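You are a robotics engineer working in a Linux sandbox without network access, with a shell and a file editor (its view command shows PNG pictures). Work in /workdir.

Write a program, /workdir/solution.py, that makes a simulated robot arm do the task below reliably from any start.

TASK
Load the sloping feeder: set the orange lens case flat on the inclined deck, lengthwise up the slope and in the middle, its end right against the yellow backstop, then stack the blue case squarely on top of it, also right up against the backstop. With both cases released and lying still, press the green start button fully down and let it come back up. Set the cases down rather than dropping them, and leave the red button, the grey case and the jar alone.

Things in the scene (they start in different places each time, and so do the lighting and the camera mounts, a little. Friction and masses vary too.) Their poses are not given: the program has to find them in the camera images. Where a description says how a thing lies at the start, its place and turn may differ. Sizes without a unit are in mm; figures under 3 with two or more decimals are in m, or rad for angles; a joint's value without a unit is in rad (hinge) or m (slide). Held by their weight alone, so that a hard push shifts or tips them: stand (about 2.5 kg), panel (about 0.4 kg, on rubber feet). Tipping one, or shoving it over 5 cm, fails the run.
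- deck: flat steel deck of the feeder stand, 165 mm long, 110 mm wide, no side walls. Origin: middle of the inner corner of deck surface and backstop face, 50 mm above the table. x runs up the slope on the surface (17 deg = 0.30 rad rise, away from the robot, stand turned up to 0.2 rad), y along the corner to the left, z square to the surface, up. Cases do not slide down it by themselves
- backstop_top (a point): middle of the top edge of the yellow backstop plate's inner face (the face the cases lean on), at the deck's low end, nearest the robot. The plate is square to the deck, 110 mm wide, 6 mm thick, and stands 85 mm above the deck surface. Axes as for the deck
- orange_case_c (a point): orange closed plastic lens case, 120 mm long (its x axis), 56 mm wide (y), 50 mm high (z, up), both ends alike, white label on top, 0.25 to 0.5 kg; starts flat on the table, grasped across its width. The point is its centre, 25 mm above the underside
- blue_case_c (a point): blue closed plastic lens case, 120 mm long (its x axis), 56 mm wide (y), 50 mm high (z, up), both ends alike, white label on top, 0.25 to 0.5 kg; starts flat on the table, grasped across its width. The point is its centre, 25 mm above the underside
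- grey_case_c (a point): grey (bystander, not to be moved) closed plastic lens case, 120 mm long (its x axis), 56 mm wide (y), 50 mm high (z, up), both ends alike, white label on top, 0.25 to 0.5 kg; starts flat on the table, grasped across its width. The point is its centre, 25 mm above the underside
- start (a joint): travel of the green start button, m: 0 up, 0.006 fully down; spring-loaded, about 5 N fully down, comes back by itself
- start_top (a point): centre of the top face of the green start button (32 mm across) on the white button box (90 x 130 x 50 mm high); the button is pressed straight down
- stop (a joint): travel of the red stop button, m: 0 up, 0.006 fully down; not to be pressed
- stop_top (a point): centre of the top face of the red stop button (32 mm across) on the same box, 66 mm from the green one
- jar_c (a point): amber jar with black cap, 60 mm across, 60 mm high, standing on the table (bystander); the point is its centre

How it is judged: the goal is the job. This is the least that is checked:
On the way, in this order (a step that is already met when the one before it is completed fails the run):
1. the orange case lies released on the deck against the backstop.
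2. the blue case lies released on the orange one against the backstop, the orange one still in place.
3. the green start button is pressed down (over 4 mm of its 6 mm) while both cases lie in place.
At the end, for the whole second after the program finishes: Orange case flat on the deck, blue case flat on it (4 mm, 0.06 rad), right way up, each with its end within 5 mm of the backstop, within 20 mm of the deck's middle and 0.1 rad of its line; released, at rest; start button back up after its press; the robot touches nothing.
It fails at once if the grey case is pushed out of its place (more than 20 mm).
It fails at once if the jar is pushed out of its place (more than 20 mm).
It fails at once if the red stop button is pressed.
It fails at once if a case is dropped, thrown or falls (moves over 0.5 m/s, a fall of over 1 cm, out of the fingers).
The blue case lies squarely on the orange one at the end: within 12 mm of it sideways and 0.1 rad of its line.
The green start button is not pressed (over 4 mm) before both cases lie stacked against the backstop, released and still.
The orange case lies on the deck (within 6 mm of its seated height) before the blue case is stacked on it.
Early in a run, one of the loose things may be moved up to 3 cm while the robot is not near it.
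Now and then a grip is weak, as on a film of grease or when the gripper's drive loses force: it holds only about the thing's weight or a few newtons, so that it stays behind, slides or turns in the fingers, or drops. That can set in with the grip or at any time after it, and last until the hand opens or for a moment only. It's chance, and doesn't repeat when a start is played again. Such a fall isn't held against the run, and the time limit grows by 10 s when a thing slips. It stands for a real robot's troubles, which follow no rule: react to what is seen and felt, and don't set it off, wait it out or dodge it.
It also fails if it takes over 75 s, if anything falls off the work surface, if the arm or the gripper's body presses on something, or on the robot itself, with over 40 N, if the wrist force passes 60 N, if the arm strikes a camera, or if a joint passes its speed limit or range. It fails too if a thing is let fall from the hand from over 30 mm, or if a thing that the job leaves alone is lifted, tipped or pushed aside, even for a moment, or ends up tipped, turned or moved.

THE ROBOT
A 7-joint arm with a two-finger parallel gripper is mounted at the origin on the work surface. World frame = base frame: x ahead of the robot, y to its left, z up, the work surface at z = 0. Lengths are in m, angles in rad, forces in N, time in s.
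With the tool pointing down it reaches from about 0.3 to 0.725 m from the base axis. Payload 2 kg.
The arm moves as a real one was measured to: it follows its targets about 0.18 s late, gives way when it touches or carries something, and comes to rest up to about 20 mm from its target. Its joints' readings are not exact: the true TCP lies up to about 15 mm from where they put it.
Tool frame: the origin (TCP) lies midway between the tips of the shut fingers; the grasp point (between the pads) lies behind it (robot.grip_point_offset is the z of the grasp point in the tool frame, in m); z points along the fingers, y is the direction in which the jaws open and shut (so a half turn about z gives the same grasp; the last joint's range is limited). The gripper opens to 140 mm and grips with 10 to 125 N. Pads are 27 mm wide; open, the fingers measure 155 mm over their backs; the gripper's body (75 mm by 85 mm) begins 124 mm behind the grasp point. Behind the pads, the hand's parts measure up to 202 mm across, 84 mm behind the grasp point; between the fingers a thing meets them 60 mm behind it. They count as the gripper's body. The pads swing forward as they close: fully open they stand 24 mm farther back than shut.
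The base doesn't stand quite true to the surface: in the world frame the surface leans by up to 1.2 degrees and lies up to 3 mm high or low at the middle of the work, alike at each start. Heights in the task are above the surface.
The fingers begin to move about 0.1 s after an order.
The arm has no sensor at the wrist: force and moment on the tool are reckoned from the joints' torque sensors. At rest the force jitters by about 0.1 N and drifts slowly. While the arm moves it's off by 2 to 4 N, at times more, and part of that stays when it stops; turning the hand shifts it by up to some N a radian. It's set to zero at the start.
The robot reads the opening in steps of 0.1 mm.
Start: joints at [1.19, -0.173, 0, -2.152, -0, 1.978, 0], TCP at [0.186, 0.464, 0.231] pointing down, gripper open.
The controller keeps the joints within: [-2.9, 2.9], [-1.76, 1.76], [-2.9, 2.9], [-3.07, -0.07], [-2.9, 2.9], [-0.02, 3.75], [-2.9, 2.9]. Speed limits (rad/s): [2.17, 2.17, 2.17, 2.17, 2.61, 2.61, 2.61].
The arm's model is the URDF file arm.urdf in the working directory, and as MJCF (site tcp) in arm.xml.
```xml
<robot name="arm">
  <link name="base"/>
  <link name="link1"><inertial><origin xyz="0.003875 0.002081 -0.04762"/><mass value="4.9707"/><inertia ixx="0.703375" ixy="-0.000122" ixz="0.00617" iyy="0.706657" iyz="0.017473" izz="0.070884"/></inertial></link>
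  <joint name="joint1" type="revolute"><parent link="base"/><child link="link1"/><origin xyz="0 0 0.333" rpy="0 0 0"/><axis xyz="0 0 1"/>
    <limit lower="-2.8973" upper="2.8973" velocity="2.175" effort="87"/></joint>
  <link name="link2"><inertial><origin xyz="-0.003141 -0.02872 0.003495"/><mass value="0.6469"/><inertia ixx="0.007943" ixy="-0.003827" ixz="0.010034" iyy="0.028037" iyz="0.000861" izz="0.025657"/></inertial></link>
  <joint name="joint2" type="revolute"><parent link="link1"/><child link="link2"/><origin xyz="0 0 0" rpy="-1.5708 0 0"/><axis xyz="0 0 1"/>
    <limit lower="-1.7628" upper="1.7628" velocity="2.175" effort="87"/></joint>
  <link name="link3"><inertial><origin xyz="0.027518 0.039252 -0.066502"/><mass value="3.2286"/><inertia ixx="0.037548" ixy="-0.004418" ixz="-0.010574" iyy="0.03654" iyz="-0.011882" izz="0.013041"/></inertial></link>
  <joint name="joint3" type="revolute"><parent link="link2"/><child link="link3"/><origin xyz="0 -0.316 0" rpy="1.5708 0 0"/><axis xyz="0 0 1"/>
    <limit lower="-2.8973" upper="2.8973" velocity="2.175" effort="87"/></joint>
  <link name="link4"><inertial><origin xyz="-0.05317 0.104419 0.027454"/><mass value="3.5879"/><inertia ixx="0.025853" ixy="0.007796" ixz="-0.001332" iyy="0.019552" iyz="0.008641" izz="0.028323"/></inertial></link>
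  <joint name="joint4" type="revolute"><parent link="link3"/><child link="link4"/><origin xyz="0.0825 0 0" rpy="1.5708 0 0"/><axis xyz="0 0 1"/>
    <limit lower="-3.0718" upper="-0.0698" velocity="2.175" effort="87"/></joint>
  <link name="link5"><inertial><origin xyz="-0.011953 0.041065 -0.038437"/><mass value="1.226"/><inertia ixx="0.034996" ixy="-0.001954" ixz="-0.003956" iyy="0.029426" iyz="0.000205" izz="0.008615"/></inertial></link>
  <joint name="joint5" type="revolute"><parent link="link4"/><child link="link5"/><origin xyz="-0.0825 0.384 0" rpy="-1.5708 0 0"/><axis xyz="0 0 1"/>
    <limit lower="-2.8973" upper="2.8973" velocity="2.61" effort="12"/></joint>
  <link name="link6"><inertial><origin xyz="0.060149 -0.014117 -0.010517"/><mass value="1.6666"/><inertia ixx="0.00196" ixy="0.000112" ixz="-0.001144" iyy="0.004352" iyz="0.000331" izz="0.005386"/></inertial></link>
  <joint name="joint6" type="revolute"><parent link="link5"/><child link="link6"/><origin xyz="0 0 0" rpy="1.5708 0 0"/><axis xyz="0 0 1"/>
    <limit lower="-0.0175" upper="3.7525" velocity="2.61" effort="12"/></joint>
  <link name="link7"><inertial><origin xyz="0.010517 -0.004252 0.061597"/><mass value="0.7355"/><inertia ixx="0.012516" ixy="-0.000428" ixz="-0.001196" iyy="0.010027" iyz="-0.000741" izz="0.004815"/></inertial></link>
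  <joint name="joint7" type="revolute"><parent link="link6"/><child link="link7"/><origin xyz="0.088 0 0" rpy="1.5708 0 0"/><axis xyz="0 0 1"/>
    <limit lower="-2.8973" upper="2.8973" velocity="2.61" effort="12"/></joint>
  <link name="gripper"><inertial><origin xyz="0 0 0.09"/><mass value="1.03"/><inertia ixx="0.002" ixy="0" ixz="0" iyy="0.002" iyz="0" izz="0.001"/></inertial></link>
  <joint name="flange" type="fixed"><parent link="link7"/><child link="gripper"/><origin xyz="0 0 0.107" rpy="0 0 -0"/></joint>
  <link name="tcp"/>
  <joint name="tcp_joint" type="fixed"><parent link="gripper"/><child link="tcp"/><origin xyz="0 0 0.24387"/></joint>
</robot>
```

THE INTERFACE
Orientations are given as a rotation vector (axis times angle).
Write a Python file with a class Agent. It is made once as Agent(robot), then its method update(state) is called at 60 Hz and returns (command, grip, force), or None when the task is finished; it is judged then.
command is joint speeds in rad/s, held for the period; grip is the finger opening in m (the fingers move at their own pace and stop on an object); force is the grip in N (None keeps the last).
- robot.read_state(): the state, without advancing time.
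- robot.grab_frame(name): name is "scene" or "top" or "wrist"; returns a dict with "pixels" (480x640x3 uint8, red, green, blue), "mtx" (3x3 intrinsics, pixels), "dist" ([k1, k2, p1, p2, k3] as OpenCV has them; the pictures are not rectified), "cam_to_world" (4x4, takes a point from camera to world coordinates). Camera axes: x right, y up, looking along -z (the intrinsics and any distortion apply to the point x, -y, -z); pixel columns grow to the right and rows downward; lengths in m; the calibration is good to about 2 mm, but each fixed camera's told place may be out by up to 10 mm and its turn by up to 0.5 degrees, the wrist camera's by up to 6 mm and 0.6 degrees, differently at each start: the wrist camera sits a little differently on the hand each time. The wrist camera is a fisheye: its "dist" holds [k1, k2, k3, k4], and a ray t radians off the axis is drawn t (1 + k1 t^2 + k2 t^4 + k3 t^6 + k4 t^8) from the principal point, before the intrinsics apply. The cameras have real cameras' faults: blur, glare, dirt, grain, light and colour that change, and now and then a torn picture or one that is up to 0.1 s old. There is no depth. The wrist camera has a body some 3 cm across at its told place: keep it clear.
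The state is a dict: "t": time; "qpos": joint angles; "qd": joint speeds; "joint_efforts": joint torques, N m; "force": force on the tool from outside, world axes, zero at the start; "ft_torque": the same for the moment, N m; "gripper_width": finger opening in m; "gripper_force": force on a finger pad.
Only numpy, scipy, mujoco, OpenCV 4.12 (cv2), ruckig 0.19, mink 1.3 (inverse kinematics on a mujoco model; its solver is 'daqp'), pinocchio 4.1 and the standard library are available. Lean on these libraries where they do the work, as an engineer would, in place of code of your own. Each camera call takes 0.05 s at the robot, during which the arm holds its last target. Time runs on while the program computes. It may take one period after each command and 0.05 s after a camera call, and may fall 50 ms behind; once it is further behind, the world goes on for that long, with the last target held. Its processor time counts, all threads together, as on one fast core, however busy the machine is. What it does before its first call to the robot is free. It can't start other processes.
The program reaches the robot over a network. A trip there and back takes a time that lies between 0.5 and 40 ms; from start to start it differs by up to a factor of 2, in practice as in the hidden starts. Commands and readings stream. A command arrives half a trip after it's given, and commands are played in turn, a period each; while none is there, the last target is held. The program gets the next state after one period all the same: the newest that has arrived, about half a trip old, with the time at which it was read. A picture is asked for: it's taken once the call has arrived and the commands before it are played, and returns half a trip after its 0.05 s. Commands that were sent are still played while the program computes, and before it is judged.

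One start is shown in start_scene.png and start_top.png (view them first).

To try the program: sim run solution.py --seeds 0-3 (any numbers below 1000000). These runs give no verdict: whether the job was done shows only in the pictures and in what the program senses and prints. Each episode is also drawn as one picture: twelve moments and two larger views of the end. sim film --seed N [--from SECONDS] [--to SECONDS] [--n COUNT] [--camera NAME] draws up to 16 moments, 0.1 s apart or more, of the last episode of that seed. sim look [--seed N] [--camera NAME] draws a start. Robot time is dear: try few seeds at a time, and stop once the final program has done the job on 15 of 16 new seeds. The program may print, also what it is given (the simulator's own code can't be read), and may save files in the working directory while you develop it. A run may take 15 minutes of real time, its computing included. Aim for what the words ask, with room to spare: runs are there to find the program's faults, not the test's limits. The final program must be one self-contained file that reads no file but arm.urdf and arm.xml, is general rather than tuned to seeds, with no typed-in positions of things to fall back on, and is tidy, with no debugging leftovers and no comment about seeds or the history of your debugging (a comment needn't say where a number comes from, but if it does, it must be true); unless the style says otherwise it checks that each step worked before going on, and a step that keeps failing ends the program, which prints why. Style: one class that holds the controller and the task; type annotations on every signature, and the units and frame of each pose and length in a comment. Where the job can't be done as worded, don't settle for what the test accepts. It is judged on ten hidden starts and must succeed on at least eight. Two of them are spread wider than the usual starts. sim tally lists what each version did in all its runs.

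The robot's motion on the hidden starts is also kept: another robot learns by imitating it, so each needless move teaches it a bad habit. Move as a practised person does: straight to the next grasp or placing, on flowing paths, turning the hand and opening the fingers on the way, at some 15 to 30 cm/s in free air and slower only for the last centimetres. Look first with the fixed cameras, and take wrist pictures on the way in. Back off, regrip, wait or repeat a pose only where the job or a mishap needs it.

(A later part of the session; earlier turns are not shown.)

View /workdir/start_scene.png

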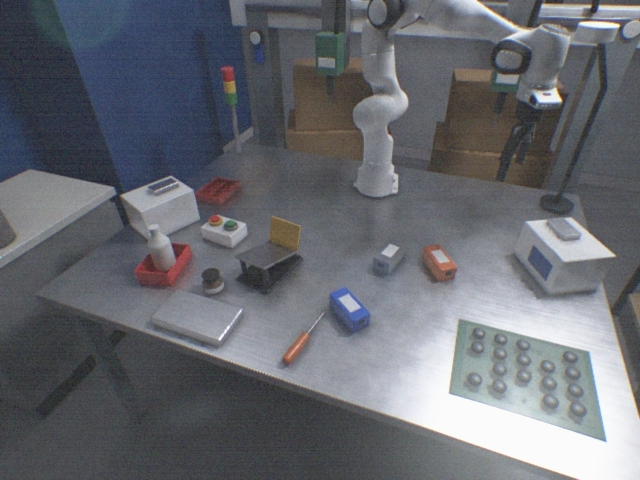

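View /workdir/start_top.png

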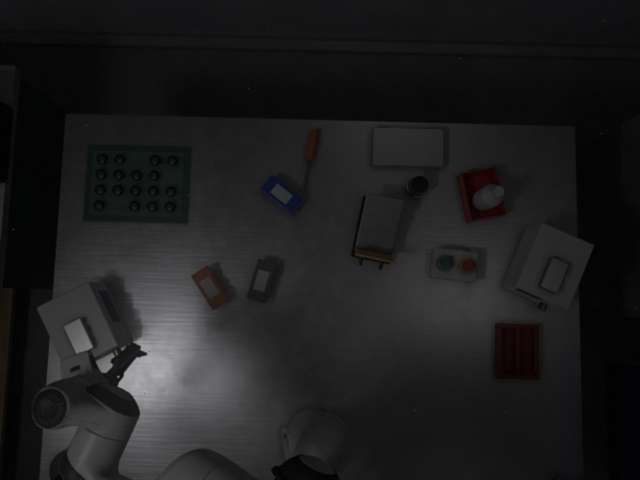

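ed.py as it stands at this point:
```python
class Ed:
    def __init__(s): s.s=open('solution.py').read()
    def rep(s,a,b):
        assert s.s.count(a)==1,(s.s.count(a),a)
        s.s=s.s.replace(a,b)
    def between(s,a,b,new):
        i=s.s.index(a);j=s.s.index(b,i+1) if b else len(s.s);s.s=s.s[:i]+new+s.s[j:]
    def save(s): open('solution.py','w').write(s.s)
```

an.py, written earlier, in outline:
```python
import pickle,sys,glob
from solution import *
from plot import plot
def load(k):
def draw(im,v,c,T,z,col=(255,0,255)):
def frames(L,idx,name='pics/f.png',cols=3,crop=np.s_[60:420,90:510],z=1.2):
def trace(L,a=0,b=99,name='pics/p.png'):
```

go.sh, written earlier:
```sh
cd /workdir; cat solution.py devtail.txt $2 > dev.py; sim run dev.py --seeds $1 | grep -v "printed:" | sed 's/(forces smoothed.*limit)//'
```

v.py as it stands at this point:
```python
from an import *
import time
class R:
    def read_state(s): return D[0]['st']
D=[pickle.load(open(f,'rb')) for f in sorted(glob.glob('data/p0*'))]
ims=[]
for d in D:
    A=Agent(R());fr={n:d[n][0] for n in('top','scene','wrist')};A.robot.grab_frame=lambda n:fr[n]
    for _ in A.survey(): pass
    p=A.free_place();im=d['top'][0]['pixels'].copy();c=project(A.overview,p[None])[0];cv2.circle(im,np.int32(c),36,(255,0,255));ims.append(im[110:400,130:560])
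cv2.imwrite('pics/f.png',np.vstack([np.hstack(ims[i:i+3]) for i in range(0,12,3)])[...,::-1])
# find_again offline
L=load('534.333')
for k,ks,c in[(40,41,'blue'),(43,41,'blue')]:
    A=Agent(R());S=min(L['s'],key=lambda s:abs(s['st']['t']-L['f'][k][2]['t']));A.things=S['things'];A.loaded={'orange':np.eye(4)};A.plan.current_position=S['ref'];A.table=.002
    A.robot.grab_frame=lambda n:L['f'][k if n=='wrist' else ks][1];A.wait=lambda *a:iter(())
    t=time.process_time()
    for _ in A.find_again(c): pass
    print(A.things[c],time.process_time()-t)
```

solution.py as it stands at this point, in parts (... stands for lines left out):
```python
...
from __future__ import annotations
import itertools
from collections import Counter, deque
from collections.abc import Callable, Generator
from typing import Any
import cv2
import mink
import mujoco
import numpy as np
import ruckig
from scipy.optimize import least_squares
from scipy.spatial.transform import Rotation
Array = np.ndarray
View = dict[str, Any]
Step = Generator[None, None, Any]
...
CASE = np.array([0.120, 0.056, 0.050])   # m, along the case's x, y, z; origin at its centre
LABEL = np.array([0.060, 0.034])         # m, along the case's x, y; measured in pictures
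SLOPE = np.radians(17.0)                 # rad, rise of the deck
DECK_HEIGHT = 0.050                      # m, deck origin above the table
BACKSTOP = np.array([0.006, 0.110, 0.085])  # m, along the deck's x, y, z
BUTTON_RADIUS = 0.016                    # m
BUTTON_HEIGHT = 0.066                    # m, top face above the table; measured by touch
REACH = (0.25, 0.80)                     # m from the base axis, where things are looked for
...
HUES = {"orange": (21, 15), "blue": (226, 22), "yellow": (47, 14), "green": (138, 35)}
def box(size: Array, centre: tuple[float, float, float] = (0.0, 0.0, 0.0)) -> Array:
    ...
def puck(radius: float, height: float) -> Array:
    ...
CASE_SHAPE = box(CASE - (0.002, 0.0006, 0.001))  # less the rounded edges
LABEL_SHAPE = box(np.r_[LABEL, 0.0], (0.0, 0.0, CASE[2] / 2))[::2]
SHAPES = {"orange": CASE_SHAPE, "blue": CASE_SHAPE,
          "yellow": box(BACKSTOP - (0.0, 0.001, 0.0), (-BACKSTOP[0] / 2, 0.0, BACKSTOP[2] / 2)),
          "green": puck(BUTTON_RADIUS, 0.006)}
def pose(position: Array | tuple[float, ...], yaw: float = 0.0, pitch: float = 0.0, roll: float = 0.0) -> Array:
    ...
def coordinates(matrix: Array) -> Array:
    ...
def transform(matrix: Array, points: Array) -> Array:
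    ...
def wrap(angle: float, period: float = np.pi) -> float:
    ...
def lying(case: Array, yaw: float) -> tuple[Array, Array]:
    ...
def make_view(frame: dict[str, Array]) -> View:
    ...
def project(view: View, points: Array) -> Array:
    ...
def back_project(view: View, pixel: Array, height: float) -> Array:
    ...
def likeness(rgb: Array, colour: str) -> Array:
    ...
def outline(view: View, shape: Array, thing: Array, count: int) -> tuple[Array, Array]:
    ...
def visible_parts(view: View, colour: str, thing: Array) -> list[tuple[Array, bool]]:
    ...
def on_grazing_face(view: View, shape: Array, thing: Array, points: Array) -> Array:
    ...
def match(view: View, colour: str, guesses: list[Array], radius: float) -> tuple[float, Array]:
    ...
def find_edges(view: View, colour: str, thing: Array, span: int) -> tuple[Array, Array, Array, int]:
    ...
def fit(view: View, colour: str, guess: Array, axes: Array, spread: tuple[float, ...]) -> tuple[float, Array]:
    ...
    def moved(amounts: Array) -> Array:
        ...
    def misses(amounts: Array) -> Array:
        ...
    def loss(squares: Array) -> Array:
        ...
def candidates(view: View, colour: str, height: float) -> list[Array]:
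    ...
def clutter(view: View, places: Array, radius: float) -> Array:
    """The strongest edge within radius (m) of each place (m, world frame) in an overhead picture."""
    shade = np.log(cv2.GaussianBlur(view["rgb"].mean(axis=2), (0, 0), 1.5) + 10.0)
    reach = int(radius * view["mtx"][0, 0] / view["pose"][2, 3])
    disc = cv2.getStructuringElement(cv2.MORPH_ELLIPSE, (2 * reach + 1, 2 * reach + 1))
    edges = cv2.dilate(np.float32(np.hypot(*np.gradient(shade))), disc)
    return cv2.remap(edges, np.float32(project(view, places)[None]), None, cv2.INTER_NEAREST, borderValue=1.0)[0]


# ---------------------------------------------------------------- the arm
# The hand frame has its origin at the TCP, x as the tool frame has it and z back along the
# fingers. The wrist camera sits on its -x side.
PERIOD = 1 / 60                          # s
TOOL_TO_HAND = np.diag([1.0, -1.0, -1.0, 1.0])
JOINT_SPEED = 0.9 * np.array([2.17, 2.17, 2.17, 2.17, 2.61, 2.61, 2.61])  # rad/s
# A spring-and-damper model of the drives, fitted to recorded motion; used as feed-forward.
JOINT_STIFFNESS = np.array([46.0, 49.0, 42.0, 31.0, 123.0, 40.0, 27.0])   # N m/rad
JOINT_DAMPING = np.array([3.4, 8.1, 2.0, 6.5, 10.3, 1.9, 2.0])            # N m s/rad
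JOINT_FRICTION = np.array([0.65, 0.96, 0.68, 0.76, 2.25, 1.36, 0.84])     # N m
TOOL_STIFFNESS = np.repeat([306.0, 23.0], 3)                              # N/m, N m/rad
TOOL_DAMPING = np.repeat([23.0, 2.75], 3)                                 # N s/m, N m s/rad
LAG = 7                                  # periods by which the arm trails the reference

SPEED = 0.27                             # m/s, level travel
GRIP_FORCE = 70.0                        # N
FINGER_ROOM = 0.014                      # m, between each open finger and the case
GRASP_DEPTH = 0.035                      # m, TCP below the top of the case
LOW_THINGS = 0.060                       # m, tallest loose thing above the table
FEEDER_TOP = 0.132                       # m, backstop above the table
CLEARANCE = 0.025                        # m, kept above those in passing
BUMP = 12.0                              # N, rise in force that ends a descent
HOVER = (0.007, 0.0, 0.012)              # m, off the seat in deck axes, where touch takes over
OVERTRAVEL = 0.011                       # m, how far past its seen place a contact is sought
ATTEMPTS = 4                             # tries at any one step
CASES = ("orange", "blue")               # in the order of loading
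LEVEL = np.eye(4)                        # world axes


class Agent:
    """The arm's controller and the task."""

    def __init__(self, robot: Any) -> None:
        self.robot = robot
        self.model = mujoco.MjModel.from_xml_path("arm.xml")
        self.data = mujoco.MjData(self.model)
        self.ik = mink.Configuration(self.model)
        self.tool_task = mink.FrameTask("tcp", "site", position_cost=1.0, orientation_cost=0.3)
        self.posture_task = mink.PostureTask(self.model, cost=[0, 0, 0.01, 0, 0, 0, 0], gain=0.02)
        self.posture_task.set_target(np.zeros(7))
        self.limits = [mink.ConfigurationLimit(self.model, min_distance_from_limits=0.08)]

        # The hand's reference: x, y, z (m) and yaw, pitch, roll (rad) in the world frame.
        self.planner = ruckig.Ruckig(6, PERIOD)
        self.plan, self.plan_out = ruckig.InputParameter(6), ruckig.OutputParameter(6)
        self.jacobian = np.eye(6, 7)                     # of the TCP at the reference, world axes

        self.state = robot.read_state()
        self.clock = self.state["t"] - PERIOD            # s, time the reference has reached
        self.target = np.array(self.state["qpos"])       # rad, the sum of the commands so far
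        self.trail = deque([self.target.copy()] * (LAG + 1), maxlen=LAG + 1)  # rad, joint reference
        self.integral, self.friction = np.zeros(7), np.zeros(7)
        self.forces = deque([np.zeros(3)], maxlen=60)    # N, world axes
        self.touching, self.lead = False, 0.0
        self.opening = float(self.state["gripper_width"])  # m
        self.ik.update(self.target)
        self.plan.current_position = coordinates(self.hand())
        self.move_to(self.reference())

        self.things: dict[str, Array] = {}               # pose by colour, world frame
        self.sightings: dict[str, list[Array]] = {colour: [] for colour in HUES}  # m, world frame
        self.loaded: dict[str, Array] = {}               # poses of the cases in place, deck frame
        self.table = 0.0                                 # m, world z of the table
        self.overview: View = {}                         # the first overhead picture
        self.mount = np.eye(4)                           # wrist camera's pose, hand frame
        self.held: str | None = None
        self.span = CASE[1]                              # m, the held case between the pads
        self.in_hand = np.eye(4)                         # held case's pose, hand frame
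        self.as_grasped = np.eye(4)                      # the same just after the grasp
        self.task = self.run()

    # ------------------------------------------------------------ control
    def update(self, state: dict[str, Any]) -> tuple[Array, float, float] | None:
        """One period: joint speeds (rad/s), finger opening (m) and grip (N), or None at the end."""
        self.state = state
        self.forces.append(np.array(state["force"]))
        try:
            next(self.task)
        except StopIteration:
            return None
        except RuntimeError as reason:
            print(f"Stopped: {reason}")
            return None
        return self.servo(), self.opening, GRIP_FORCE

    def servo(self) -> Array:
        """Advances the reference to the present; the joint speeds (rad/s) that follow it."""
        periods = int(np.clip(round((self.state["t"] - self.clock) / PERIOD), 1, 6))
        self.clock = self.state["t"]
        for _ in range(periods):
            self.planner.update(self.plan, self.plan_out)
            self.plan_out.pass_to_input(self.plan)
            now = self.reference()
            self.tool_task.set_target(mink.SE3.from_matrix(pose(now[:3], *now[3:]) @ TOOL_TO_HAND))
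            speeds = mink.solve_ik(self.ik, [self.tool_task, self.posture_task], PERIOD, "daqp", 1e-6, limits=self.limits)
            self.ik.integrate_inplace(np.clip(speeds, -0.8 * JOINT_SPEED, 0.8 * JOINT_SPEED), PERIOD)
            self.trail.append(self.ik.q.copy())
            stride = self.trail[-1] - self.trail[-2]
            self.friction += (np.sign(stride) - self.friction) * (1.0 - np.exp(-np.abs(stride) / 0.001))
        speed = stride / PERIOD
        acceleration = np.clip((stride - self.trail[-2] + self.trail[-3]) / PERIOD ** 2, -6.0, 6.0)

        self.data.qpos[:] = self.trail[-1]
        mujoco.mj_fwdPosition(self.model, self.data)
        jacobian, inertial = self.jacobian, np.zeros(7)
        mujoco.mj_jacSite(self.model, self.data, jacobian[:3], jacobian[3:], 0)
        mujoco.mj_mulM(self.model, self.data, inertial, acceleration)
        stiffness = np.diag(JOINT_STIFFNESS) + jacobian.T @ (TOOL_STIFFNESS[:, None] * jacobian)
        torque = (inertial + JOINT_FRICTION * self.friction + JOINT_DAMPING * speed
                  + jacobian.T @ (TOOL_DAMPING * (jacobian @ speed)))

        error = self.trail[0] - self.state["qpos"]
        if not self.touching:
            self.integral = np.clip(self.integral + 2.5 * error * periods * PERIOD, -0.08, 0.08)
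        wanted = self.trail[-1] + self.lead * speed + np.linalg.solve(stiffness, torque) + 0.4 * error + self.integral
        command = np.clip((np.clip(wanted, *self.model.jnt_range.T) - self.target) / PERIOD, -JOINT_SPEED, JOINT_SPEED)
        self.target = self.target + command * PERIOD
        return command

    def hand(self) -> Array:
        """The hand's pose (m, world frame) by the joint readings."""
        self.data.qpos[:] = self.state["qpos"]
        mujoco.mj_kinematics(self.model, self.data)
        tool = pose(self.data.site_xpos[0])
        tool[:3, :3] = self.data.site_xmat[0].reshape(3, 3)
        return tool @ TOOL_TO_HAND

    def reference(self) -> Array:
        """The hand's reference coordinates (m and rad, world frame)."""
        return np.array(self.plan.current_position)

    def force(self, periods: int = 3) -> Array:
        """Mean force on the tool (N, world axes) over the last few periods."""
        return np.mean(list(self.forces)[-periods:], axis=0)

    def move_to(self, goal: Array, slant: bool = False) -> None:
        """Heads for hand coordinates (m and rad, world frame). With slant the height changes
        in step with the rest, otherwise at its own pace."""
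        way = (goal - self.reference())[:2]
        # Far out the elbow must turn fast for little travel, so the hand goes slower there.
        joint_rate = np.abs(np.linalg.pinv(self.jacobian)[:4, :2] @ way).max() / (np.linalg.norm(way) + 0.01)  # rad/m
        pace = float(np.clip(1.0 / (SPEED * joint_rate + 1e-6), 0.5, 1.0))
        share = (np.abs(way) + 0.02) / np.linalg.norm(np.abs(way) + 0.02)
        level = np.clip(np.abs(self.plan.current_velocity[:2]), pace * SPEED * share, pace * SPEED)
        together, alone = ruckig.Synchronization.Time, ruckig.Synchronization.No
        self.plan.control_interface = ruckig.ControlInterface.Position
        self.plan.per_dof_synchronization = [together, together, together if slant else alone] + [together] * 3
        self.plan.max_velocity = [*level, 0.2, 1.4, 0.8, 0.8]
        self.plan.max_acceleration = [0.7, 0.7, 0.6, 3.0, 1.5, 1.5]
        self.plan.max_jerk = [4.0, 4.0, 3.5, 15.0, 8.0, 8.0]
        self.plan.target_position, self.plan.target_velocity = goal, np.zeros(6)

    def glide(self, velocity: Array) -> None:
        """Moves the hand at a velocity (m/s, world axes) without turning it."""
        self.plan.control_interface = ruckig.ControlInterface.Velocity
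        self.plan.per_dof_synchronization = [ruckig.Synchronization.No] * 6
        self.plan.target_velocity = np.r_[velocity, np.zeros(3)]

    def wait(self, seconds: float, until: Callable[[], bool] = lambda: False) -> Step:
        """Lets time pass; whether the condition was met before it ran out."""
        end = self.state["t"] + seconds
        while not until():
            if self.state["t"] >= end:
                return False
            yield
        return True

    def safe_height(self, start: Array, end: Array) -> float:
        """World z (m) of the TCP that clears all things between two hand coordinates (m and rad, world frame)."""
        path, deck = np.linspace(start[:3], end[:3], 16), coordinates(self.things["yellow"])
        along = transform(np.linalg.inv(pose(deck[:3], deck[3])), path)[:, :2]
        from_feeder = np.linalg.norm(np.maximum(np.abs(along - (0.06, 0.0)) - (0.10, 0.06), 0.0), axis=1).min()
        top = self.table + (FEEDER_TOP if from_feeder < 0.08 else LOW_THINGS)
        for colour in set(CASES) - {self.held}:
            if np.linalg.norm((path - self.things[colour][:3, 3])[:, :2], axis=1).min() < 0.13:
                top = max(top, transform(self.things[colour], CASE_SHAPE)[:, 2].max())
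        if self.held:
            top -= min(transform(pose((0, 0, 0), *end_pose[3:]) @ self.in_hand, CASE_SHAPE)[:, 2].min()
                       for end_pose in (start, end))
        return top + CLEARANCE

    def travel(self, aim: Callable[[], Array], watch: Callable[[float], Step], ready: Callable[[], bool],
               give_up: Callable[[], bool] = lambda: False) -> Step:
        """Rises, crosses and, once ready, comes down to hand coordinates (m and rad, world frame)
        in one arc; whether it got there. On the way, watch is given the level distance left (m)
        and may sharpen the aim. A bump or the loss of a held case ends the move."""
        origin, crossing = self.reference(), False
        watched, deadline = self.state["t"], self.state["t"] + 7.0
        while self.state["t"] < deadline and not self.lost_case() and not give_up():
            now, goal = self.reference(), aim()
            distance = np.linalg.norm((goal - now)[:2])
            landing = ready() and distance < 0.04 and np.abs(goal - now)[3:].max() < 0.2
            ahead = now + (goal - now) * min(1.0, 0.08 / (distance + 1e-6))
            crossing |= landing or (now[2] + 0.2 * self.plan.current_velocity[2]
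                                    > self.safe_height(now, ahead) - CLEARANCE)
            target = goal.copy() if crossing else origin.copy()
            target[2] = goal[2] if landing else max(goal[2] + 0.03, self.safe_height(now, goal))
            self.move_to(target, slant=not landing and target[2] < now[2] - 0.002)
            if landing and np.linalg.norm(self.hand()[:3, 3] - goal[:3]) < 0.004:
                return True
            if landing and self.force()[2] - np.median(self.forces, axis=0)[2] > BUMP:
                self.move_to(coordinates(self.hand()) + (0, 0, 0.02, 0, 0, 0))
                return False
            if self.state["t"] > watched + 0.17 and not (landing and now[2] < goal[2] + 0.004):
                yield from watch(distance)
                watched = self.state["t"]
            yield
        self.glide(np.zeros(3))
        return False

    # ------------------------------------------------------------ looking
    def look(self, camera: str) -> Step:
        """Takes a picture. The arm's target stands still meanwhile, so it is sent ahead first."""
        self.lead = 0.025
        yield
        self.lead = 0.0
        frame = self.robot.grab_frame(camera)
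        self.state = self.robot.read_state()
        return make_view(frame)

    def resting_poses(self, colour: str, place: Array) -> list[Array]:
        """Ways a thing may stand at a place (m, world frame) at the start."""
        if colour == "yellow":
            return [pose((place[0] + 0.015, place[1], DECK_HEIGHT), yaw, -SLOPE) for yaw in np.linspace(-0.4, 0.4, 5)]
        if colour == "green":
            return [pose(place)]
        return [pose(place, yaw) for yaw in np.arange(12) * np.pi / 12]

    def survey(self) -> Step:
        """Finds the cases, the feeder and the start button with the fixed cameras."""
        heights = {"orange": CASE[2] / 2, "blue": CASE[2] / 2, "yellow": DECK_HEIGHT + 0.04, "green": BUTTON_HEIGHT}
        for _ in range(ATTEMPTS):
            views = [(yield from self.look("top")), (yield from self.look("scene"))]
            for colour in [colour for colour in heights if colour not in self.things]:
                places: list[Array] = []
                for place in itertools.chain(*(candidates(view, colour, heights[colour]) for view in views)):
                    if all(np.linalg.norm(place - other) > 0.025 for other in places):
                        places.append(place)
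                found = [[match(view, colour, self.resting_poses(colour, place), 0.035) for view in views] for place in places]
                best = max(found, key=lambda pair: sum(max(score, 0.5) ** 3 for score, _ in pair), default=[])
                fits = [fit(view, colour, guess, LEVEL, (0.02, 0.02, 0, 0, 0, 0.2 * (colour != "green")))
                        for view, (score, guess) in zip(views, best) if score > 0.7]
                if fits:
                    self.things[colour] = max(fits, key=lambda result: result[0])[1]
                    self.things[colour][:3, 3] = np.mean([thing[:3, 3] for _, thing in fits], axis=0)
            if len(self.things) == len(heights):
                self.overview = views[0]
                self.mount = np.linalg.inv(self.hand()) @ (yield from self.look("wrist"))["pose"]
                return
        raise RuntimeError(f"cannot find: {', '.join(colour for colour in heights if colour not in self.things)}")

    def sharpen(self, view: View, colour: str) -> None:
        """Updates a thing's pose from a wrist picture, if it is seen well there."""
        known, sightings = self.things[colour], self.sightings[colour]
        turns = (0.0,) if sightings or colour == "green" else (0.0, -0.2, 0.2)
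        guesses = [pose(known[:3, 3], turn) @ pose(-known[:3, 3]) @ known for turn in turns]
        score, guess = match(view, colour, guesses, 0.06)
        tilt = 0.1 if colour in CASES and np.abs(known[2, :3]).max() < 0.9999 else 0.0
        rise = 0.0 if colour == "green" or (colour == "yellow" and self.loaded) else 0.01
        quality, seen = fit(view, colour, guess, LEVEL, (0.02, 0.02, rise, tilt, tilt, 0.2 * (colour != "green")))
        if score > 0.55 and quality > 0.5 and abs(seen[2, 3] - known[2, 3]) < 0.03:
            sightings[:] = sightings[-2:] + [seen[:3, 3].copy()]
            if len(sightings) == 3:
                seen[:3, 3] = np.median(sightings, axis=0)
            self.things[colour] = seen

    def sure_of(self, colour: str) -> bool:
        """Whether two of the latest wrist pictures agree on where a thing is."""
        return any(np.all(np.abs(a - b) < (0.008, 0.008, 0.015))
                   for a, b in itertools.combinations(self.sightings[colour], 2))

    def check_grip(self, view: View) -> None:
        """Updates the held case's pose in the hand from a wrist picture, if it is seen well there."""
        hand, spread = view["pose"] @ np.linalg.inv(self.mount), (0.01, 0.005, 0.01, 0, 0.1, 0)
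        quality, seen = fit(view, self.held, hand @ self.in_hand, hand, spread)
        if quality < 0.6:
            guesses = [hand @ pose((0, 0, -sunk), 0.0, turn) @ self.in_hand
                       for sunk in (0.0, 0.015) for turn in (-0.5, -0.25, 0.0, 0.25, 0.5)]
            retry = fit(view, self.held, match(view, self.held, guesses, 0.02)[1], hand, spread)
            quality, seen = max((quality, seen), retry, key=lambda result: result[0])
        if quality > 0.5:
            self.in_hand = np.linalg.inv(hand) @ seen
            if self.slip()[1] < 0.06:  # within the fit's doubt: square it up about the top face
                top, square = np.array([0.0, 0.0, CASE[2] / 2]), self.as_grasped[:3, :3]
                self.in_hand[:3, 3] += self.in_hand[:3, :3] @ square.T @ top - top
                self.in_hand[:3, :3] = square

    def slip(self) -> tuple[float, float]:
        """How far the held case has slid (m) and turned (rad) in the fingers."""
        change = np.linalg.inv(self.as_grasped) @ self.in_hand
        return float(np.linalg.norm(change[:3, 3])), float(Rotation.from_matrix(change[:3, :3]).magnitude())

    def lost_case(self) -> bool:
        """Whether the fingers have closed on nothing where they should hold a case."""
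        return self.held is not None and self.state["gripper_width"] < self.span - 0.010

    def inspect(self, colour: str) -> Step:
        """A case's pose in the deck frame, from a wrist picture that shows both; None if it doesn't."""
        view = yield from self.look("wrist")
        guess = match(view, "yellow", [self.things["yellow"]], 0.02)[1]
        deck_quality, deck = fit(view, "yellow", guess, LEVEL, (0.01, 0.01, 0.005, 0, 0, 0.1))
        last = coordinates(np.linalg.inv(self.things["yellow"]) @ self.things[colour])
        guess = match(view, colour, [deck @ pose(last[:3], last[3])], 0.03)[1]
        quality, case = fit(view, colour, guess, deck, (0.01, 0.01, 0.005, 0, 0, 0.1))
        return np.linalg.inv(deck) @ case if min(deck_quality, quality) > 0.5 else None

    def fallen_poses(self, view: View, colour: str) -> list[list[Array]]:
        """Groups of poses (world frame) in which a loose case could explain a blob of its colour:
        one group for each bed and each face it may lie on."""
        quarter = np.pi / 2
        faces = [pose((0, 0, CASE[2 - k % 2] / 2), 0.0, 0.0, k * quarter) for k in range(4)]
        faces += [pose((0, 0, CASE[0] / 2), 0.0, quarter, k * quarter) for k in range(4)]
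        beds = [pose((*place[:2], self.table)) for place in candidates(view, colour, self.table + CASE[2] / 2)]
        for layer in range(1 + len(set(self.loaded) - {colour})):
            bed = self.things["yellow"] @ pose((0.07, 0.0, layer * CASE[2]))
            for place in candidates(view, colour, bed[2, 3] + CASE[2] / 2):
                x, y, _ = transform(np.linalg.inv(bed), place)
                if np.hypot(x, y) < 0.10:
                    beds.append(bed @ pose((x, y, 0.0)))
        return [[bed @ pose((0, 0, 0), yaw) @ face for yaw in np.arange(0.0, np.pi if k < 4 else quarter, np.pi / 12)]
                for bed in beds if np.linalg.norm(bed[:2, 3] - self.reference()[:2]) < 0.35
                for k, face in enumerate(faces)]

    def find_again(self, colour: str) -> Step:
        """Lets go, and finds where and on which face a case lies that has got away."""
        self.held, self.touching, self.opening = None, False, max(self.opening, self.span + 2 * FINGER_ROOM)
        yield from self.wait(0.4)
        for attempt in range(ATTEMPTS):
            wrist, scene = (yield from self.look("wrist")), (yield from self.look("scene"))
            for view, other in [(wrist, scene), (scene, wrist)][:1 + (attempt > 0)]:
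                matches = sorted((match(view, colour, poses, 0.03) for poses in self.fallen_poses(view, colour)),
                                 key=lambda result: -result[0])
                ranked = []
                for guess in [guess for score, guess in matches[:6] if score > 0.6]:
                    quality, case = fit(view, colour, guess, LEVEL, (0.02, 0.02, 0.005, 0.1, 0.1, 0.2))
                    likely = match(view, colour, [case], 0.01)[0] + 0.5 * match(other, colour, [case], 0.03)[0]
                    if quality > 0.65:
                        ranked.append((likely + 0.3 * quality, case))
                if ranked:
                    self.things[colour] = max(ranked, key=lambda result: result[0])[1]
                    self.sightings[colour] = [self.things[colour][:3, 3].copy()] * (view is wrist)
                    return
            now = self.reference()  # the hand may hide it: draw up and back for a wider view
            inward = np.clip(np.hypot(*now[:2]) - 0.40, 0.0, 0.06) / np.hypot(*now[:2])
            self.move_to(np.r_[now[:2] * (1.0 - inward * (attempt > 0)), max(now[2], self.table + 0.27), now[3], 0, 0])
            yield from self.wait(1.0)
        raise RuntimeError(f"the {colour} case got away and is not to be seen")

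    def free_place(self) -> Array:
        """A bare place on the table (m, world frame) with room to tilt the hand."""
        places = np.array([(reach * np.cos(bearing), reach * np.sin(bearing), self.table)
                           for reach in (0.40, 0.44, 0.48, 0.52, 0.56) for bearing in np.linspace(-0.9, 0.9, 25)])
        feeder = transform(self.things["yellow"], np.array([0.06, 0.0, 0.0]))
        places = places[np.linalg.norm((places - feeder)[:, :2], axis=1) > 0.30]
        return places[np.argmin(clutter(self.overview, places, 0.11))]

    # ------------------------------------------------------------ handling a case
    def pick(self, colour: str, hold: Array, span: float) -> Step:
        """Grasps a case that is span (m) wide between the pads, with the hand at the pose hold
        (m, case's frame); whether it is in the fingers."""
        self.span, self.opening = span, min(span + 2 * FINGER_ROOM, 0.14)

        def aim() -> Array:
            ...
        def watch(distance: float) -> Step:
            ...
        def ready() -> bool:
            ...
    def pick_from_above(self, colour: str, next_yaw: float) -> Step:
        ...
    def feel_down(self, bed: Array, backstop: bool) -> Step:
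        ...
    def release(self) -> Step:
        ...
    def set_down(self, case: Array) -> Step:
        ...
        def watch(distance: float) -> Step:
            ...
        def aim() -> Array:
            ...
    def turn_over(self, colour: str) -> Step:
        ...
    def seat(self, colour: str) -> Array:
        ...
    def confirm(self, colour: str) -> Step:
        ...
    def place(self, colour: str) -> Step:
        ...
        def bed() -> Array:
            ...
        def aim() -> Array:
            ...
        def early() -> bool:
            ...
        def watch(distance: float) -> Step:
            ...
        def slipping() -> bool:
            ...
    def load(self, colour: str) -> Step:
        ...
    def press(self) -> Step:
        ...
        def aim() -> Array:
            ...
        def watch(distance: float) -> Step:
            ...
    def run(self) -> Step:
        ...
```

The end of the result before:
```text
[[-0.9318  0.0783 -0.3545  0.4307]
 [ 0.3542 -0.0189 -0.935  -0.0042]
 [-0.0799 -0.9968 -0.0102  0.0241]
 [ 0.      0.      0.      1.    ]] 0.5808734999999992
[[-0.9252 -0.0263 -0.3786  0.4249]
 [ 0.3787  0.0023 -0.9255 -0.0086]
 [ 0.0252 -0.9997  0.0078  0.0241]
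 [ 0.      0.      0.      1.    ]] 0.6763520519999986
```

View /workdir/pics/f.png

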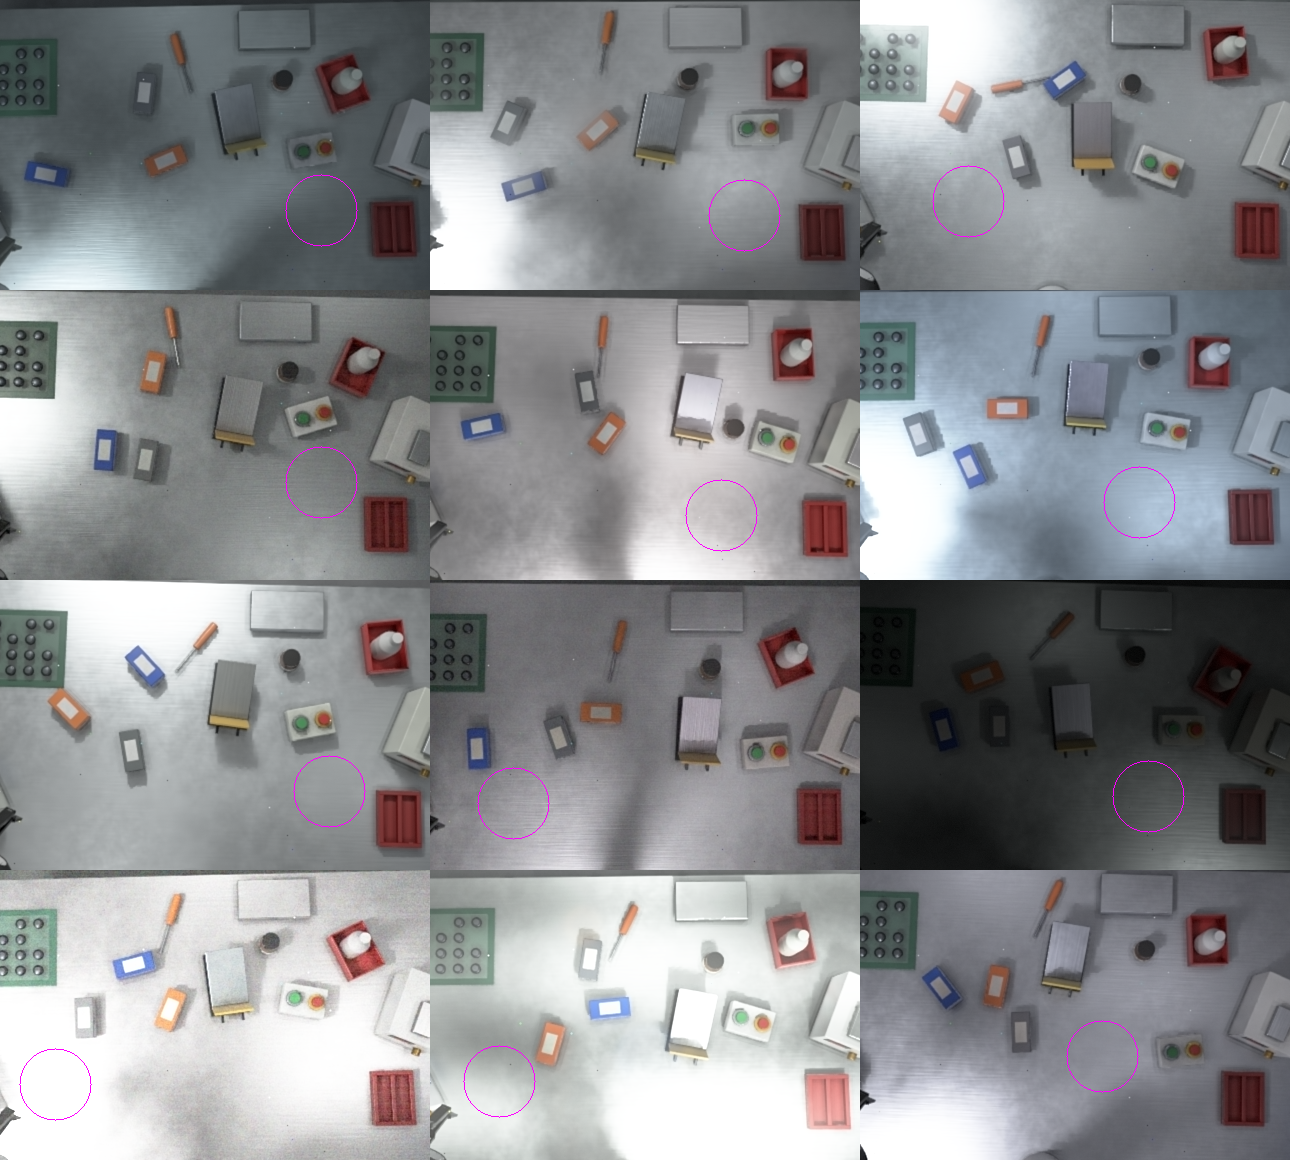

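```bash
cd /workdir; python - <<'E'
from ed import Ed
e=Ed()
e.between('        places = np.array([(reach','    # ------------------------------------------------------------ handling','''        places = np.array([(reach * np.cos(bearing), reach * np.sin(bearing), self.table)
                           for reach in np.linspace(0.38, 0.58, 6) for bearing in np.linspace(-0.8, 0.8, 23)])
        for thing in (self.things["yellow"] @ pose((0.06, 0, 0)), self.things["green"]):
            places = places[np.linalg.norm(places[:, :2] - thing[:2, 3], axis=1) > 0.28]
        return places[np.argmin(clutter(self.overview, places, 0.11) + 0.1 * clutter(self.overview, places, 0.20))]

''')
e.save()
from an import *
L=load('534.333');print([s['st']['gripper_width'] for s in L['s'] if 22<s['st']['t']<22.05])
a=cv2.resize(L['f'][40][1]['pixels'][60:220,230:390],None,fx=4,fy=4);b=cv2.resize(L['f'][41][1]['pixels'][200:280,290:370],None,fx=8,fy=8)
cv2.imwrite('pics/f.png',np.hstack([a,b])[...,::-1])
E
time bash go.sh 4-7 drop.txt
```

View /workdir/pics/f.png

```text
[0.053972, 0.053972]
seed 4: ran (70.93 s, 4.45 s of it while the program computed)
  peaks : {'wrist_N': 12.23, 'joint_speed': 0.56}
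    forced drop orange t=4.7 frac=0.35 z=0.161
    3.7-5.2 place ['orange'] False
    5.2-5.7 find_again ['orange'] (array([ 0.59 , -0.062,  0.025]), array([0., 1., 0.]))
    11.4-12.1 feel_down [] (True, array([ 0.0005, -0.0004, -0.0036,  0.0006, -0.0013,  1.5714]), array([0.001, 0.   ]))
    8.6-12.3 set_down [] None
    12.3-12.8 find_again ['orange'] (array([0.333, 0.257, 0.026]), array([-0.01, -1.  ,  0.04]))
    5.7-12.8 turn_over ['orange'] None
    16.1-16.6 find_again ['orange'] (array([0.333, 0.253, 0.026]), array([0.01, 1.  , 0.01]))
    15.5-16.6 set_down [] None
    16.6-17.2 find_again ['orange'] (array([0.333, 0.253, 0.026]), array([0.02, 1.  , 0.01]))
    12.8-17.2 turn_over ['orange'] None
    24.2-24.7 feel_down [] (True, array([ 0.0007, -0.0013,  0.0049,  0.0005, -0.0002, -0.0016]), array([0.005, 0.   ]))
    20.8-24.9 set_down [] None
    24.9-25.4 find_again ['orange'] (array([0.325, 0.249, 0.021]), array([ 0.02,  0.04, -1.  ]))
    17.2-25.4 turn_over ['orange'] None
    33.0-33.6 feel_down [] (True, array([ 0.0004, -0.002 ,  0.0038, -0.0024, -0.0027,  1.566 ]), array([0.002, 0.064]))
    29.6-33.8 set_down [] None
    33.8-34.3 find_again ['orange'] (array([0.32 , 0.245, 0.023]), array([0.03, 1.  , 0.02]))
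    25.4-34.3 turn_over ['orange'] None
    41.2-41.8 feel_down [] (True, array([ 0.001 , -0.0015,  0.0035, -0.002 , -0.0033, -0.0015]), array([0.002, 0.   ]))
    37.8-41.9 set_down [] None
    41.9-42.5 find_again ['orange'] (array([0.314, 0.242, 0.02 ]), array([ 0.04, -0.01,  1.  ]))
    34.3-42.5 turn_over ['orange'] None
    48.6-49.6 feel_down [] (True, array([ 0.0031, -0.0019,  0.001 , -0.0004, -0.0172, -0.0045]), array([0.001, 0.   ]))
    49.8-49.8 inspect ['orange'] [ 0.0606 -0.004   0.0267  0.0038  0.      0.    ]
    forced drop blue t=55.0 frac=0.28 z=0.180
    53.7-55.5 place ['blue'] False
    55.5-56.0 find_again ['blue'] (array([0.547, 0.157, 0.023]), array([-0.04,  0.01,  1.  ]))
    61.2-62.2 feel_down [] (True, array([ 0.0011, -0.0008,  0.0032, -0.0067, -0.0128, -0.0026]), array([0.001, 0.   ]))
    62.4-62.4 inspect ['blue'] [ 0.0592 -0.006   0.0779 -0.0012  0.      0.    ]
    press 0.0023400150459627345 0.00807480193268087 9.046869666058981
    62.4-66.2 press [] False
    press 0.0060477339919965956 0.01180597952143253 9.226769890749036
    66.2-68.9 press [] True
    /workdir/data/r_1799224061.068.pkl
seed 5: ran (76.76 s, 3.56 s of it while the program computed)
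  peaks : {'wrist_N': 13.41, 'joint_speed': 0.94}
    3.6-3.9 place ['orange'] False
    3.9-4.2 feel_down [] (np.False_, array([-0.0024,  0.0056,  0.0152,  0.0009,  0.0948, -0.0044]), array([0.036, 0.1  ]))
    4.2-4.7 find_again ['orange'] (array([0.573, 0.106, 0.024]), array([-0.03, -0.02,  1.  ]))
    3.9-4.7 set_down [] None
    forced drop orange t=7.7 frac=0.59 z=0.185
    6.2-8.1 place ['orange'] False
    8.1-8.7 find_again ['orange'] (array([0.669, 0.037, 0.026]), array([ 0.08, -0.05, -1.  ]))
    13.9-14.7 feel_down [] (True, array([ 0.0003,  0.0002, -0.0047, -0.0012, -0.0021, -3.1412]), array([0.005, 0.   ]))
    11.4-14.8 set_down [] None
    14.8-15.4 find_again ['orange'] (array([0.383, 0.027, 0.021]), array([-0.01,  0.01, -1.  ]))
    8.7-15.4 turn_over ['orange'] None
    21.6-21.9 feel_down [] (True, array([ 0.0014, -0.0017,  0.0111, -0.0019, -0.003 ,  1.5694]), array([0.002, 0.   ]))
    18.2-22.1 set_down [] None
    22.1-22.6 find_again ['orange'] (array([0.38 , 0.023, 0.028]), array([0.04, 1.  , 0.03]))
    15.4-22.6 turn_over ['orange'] None
    29.7-30.0 feel_down [] (True, array([ 0.0011, -0.0017,  0.0121, -0.0022, -0.0017, -0.0001]), array([0.002, 0.   ]))
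    26.2-30.1 set_down [] None
    30.1-30.7 find_again ['orange'] (array([0.372, 0.023, 0.024]), array([ 0.04, -0.  ,  1.  ]))
    22.6-30.7 turn_over ['orange'] None
    36.4-37.6 feel_down [] (True, array([ 0.0015, -0.0004, -0.0009,  0.002 , -0.023 , -0.0031]), array([0.001, 0.   ]))
    37.7-37.8 inspect ['orange'] [ 0.0612 -0.0025  0.0259 -0.0022  0.     -0.    ]
    forced drop blue t=43.0 frac=0.68 z=0.191
    41.3-43.4 place ['blue'] False
    43.4-44.0 find_again ['blue'] (array([0.665, 0.205, 0.026]), array([-0.03,  0.  ,  1.  ]))
    44.0-44.2 inspect ['orange'] [ 0.0583 -0.0017  0.0341  0.0026  0.     -0.    ]
    44.2-44.2 inspect ['orange'] [ 0.0582 -0.002   0.034   0.0035  0.     -0.    ]
    44.2-44.3 inspect ['orange'] [ 0.0582 -0.002   0.0343  0.0012  0.     -0.    ]
    44.3-44.8 find_again ['orange'] (array([ 0.597, -0.136,  0.114]), array([0.31, 0.95, 0.03]))
    Stopped: cannot set the orange case down
    /workdir/data/r_1799224056.530.pkl
seed 6: ran (37.13 s, 1.41 s of it while the program computed)
  peaks : {'wrist_N': 12.54, 'joint_speed': 0.7}
    forced drop orange t=5.3 frac=0.46 z=0.187
    4.1-5.8 place ['orange'] False
    5.8-6.3 find_again ['orange'] (array([ 0.52 , -0.127,  0.028]), array([ 0.01, -0.03,  1.  ]))
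    11.1-12.1 feel_down [] (True, array([ 0.0026, -0.0008,  0.0017, -0.0025, -0.011 , -0.0065]), array([0.001, 0.   ]))
    12.2-12.3 inspect ['orange'] [ 0.0609 -0.0024  0.026  -0.0005  0.     -0.    ]
    forced drop blue t=18.6 frac=0.61 z=0.196
    16.5-19.0 place ['blue'] False
    19.0-19.6 find_again ['blue'] (array([ 0.485, -0.081,  0.027]), array([ 0.02, -0.01,  1.  ]))
    19.6-19.7 inspect ['orange'] [ 0.0584  0.0007  0.0356 -0.0107  0.      0.    ]
    19.7-19.8 inspect ['orange'] [ 0.0583  0.0005  0.0355 -0.0106  0.      0.    ]
    19.8-19.9 inspect ['orange'] [ 0.0583  0.0013  0.0362 -0.0066  0.     -0.    ]
    19.9-20.4 find_again ['orange'] (array([ 0.486, -0.249,  0.095]), array([ 0.31, -0.01,  0.95]))
    24.1-25.1 feel_down [] (True, array([ 0.0023, -0.0015, -0.0002, -0.0022, -0.0155, -0.0073]), array([0.002, 0.   ]))
    25.3-25.4 inspect ['orange'] [ 0.061  -0.0034  0.0257 -0.0014  0.      0.    ]
    30.2-31.2 feel_down [] (True, array([-0.0012, -0.0011,  0.0029, -0.0006, -0.0124, -0.0062]), array([0.001, 0.   ]))
    31.4-31.4 inspect ['blue'] [ 0.06   -0.0062  0.0766  0.0043  0.      0.    ]
    press 0.0044388839719833595 0.00029056493730919564 9.725911980991214
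    31.4-35.4 press [] True
    /workdir/data/r_1799223915.015.pkl
seed 7: ran (38.98 s, 2.46 s of it while the program computed)
  peaks : {'wrist_N': 34.35, 'joint_speed': 0.5}
    forced drop orange t=5.5 frac=0.69 z=0.188
    3.6-6.0 place ['orange'] False
    6.0-6.5 find_again ['orange'] (array([ 0.582, -0.009,  0.022]), array([-0.03,  0.  ,  1.  ]))
    6.5-8.2 pick ['orange'] False
    8.2-8.7 find_again ['orange'] (array([ 0.583, -0.009,  0.025]), array([-0.02,  0.02,  1.  ]))
    8.7-10.5 pick ['orange'] False
    10.5-11.1 find_again ['orange'] (array([ 0.583, -0.009,  0.025]), array([-0.01,  0.01,  1.  ]))
    11.1-12.7 pick ['orange'] False
    12.7-13.3 find_again ['orange'] (array([ 0.583, -0.009,  0.025]), array([-0.01,  0.02,  1.  ]))
    20.2-21.4 feel_down [] (True, array([ 0.0016,  0.0007, -0.0005, -0.0053, -0.0159, -0.0052]), array([0.005, 0.   ]))
    21.6-21.6 inspect ['orange'] [ 0.0614 -0.0003  0.028   0.0003  0.     -0.    ]
    forced drop blue t=25.9 frac=0.47 z=0.175
    24.7-26.4 place ['blue'] False
    26.4-26.9 find_again ['blue'] (array([0.607, 0.016, 0.03 ]), array([-0.01, -0.04,  1.  ]))
    26.9-27.2 inspect ['orange'] [ 0.0605 -0.0004  0.0296  0.0017  0.      0.    ]
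    32.0-33.1 feel_down [] (True, array([-0.0003, -0.0014,  0.0027, -0.0019, -0.0176, -0.0014]), array([0.001, 0.   ]))
    33.3-33.3 inspect ['blue'] [ 0.0605 -0.0044  0.0778  0.0021  0.     -0.    ]
    press 0.003691842916008714 0.002989457825216313 10.294138064580238
    33.3-37.3 press [] True
    /workdir/data/r_1799223928.045.pkl
seed 4 drawn, picture: /workdir/pics/film_29_4.png
seed 5 drawn, picture: /workdir/pics/film_29_5.png
seed 6 drawn, picture: /workdir/pics/film_29_6.png
seed 7 drawn, picture: /workdir/pics/film_29_7.png
4 run

real	4m55.920s
user	0m0.062s
sys	0m0.013s
```

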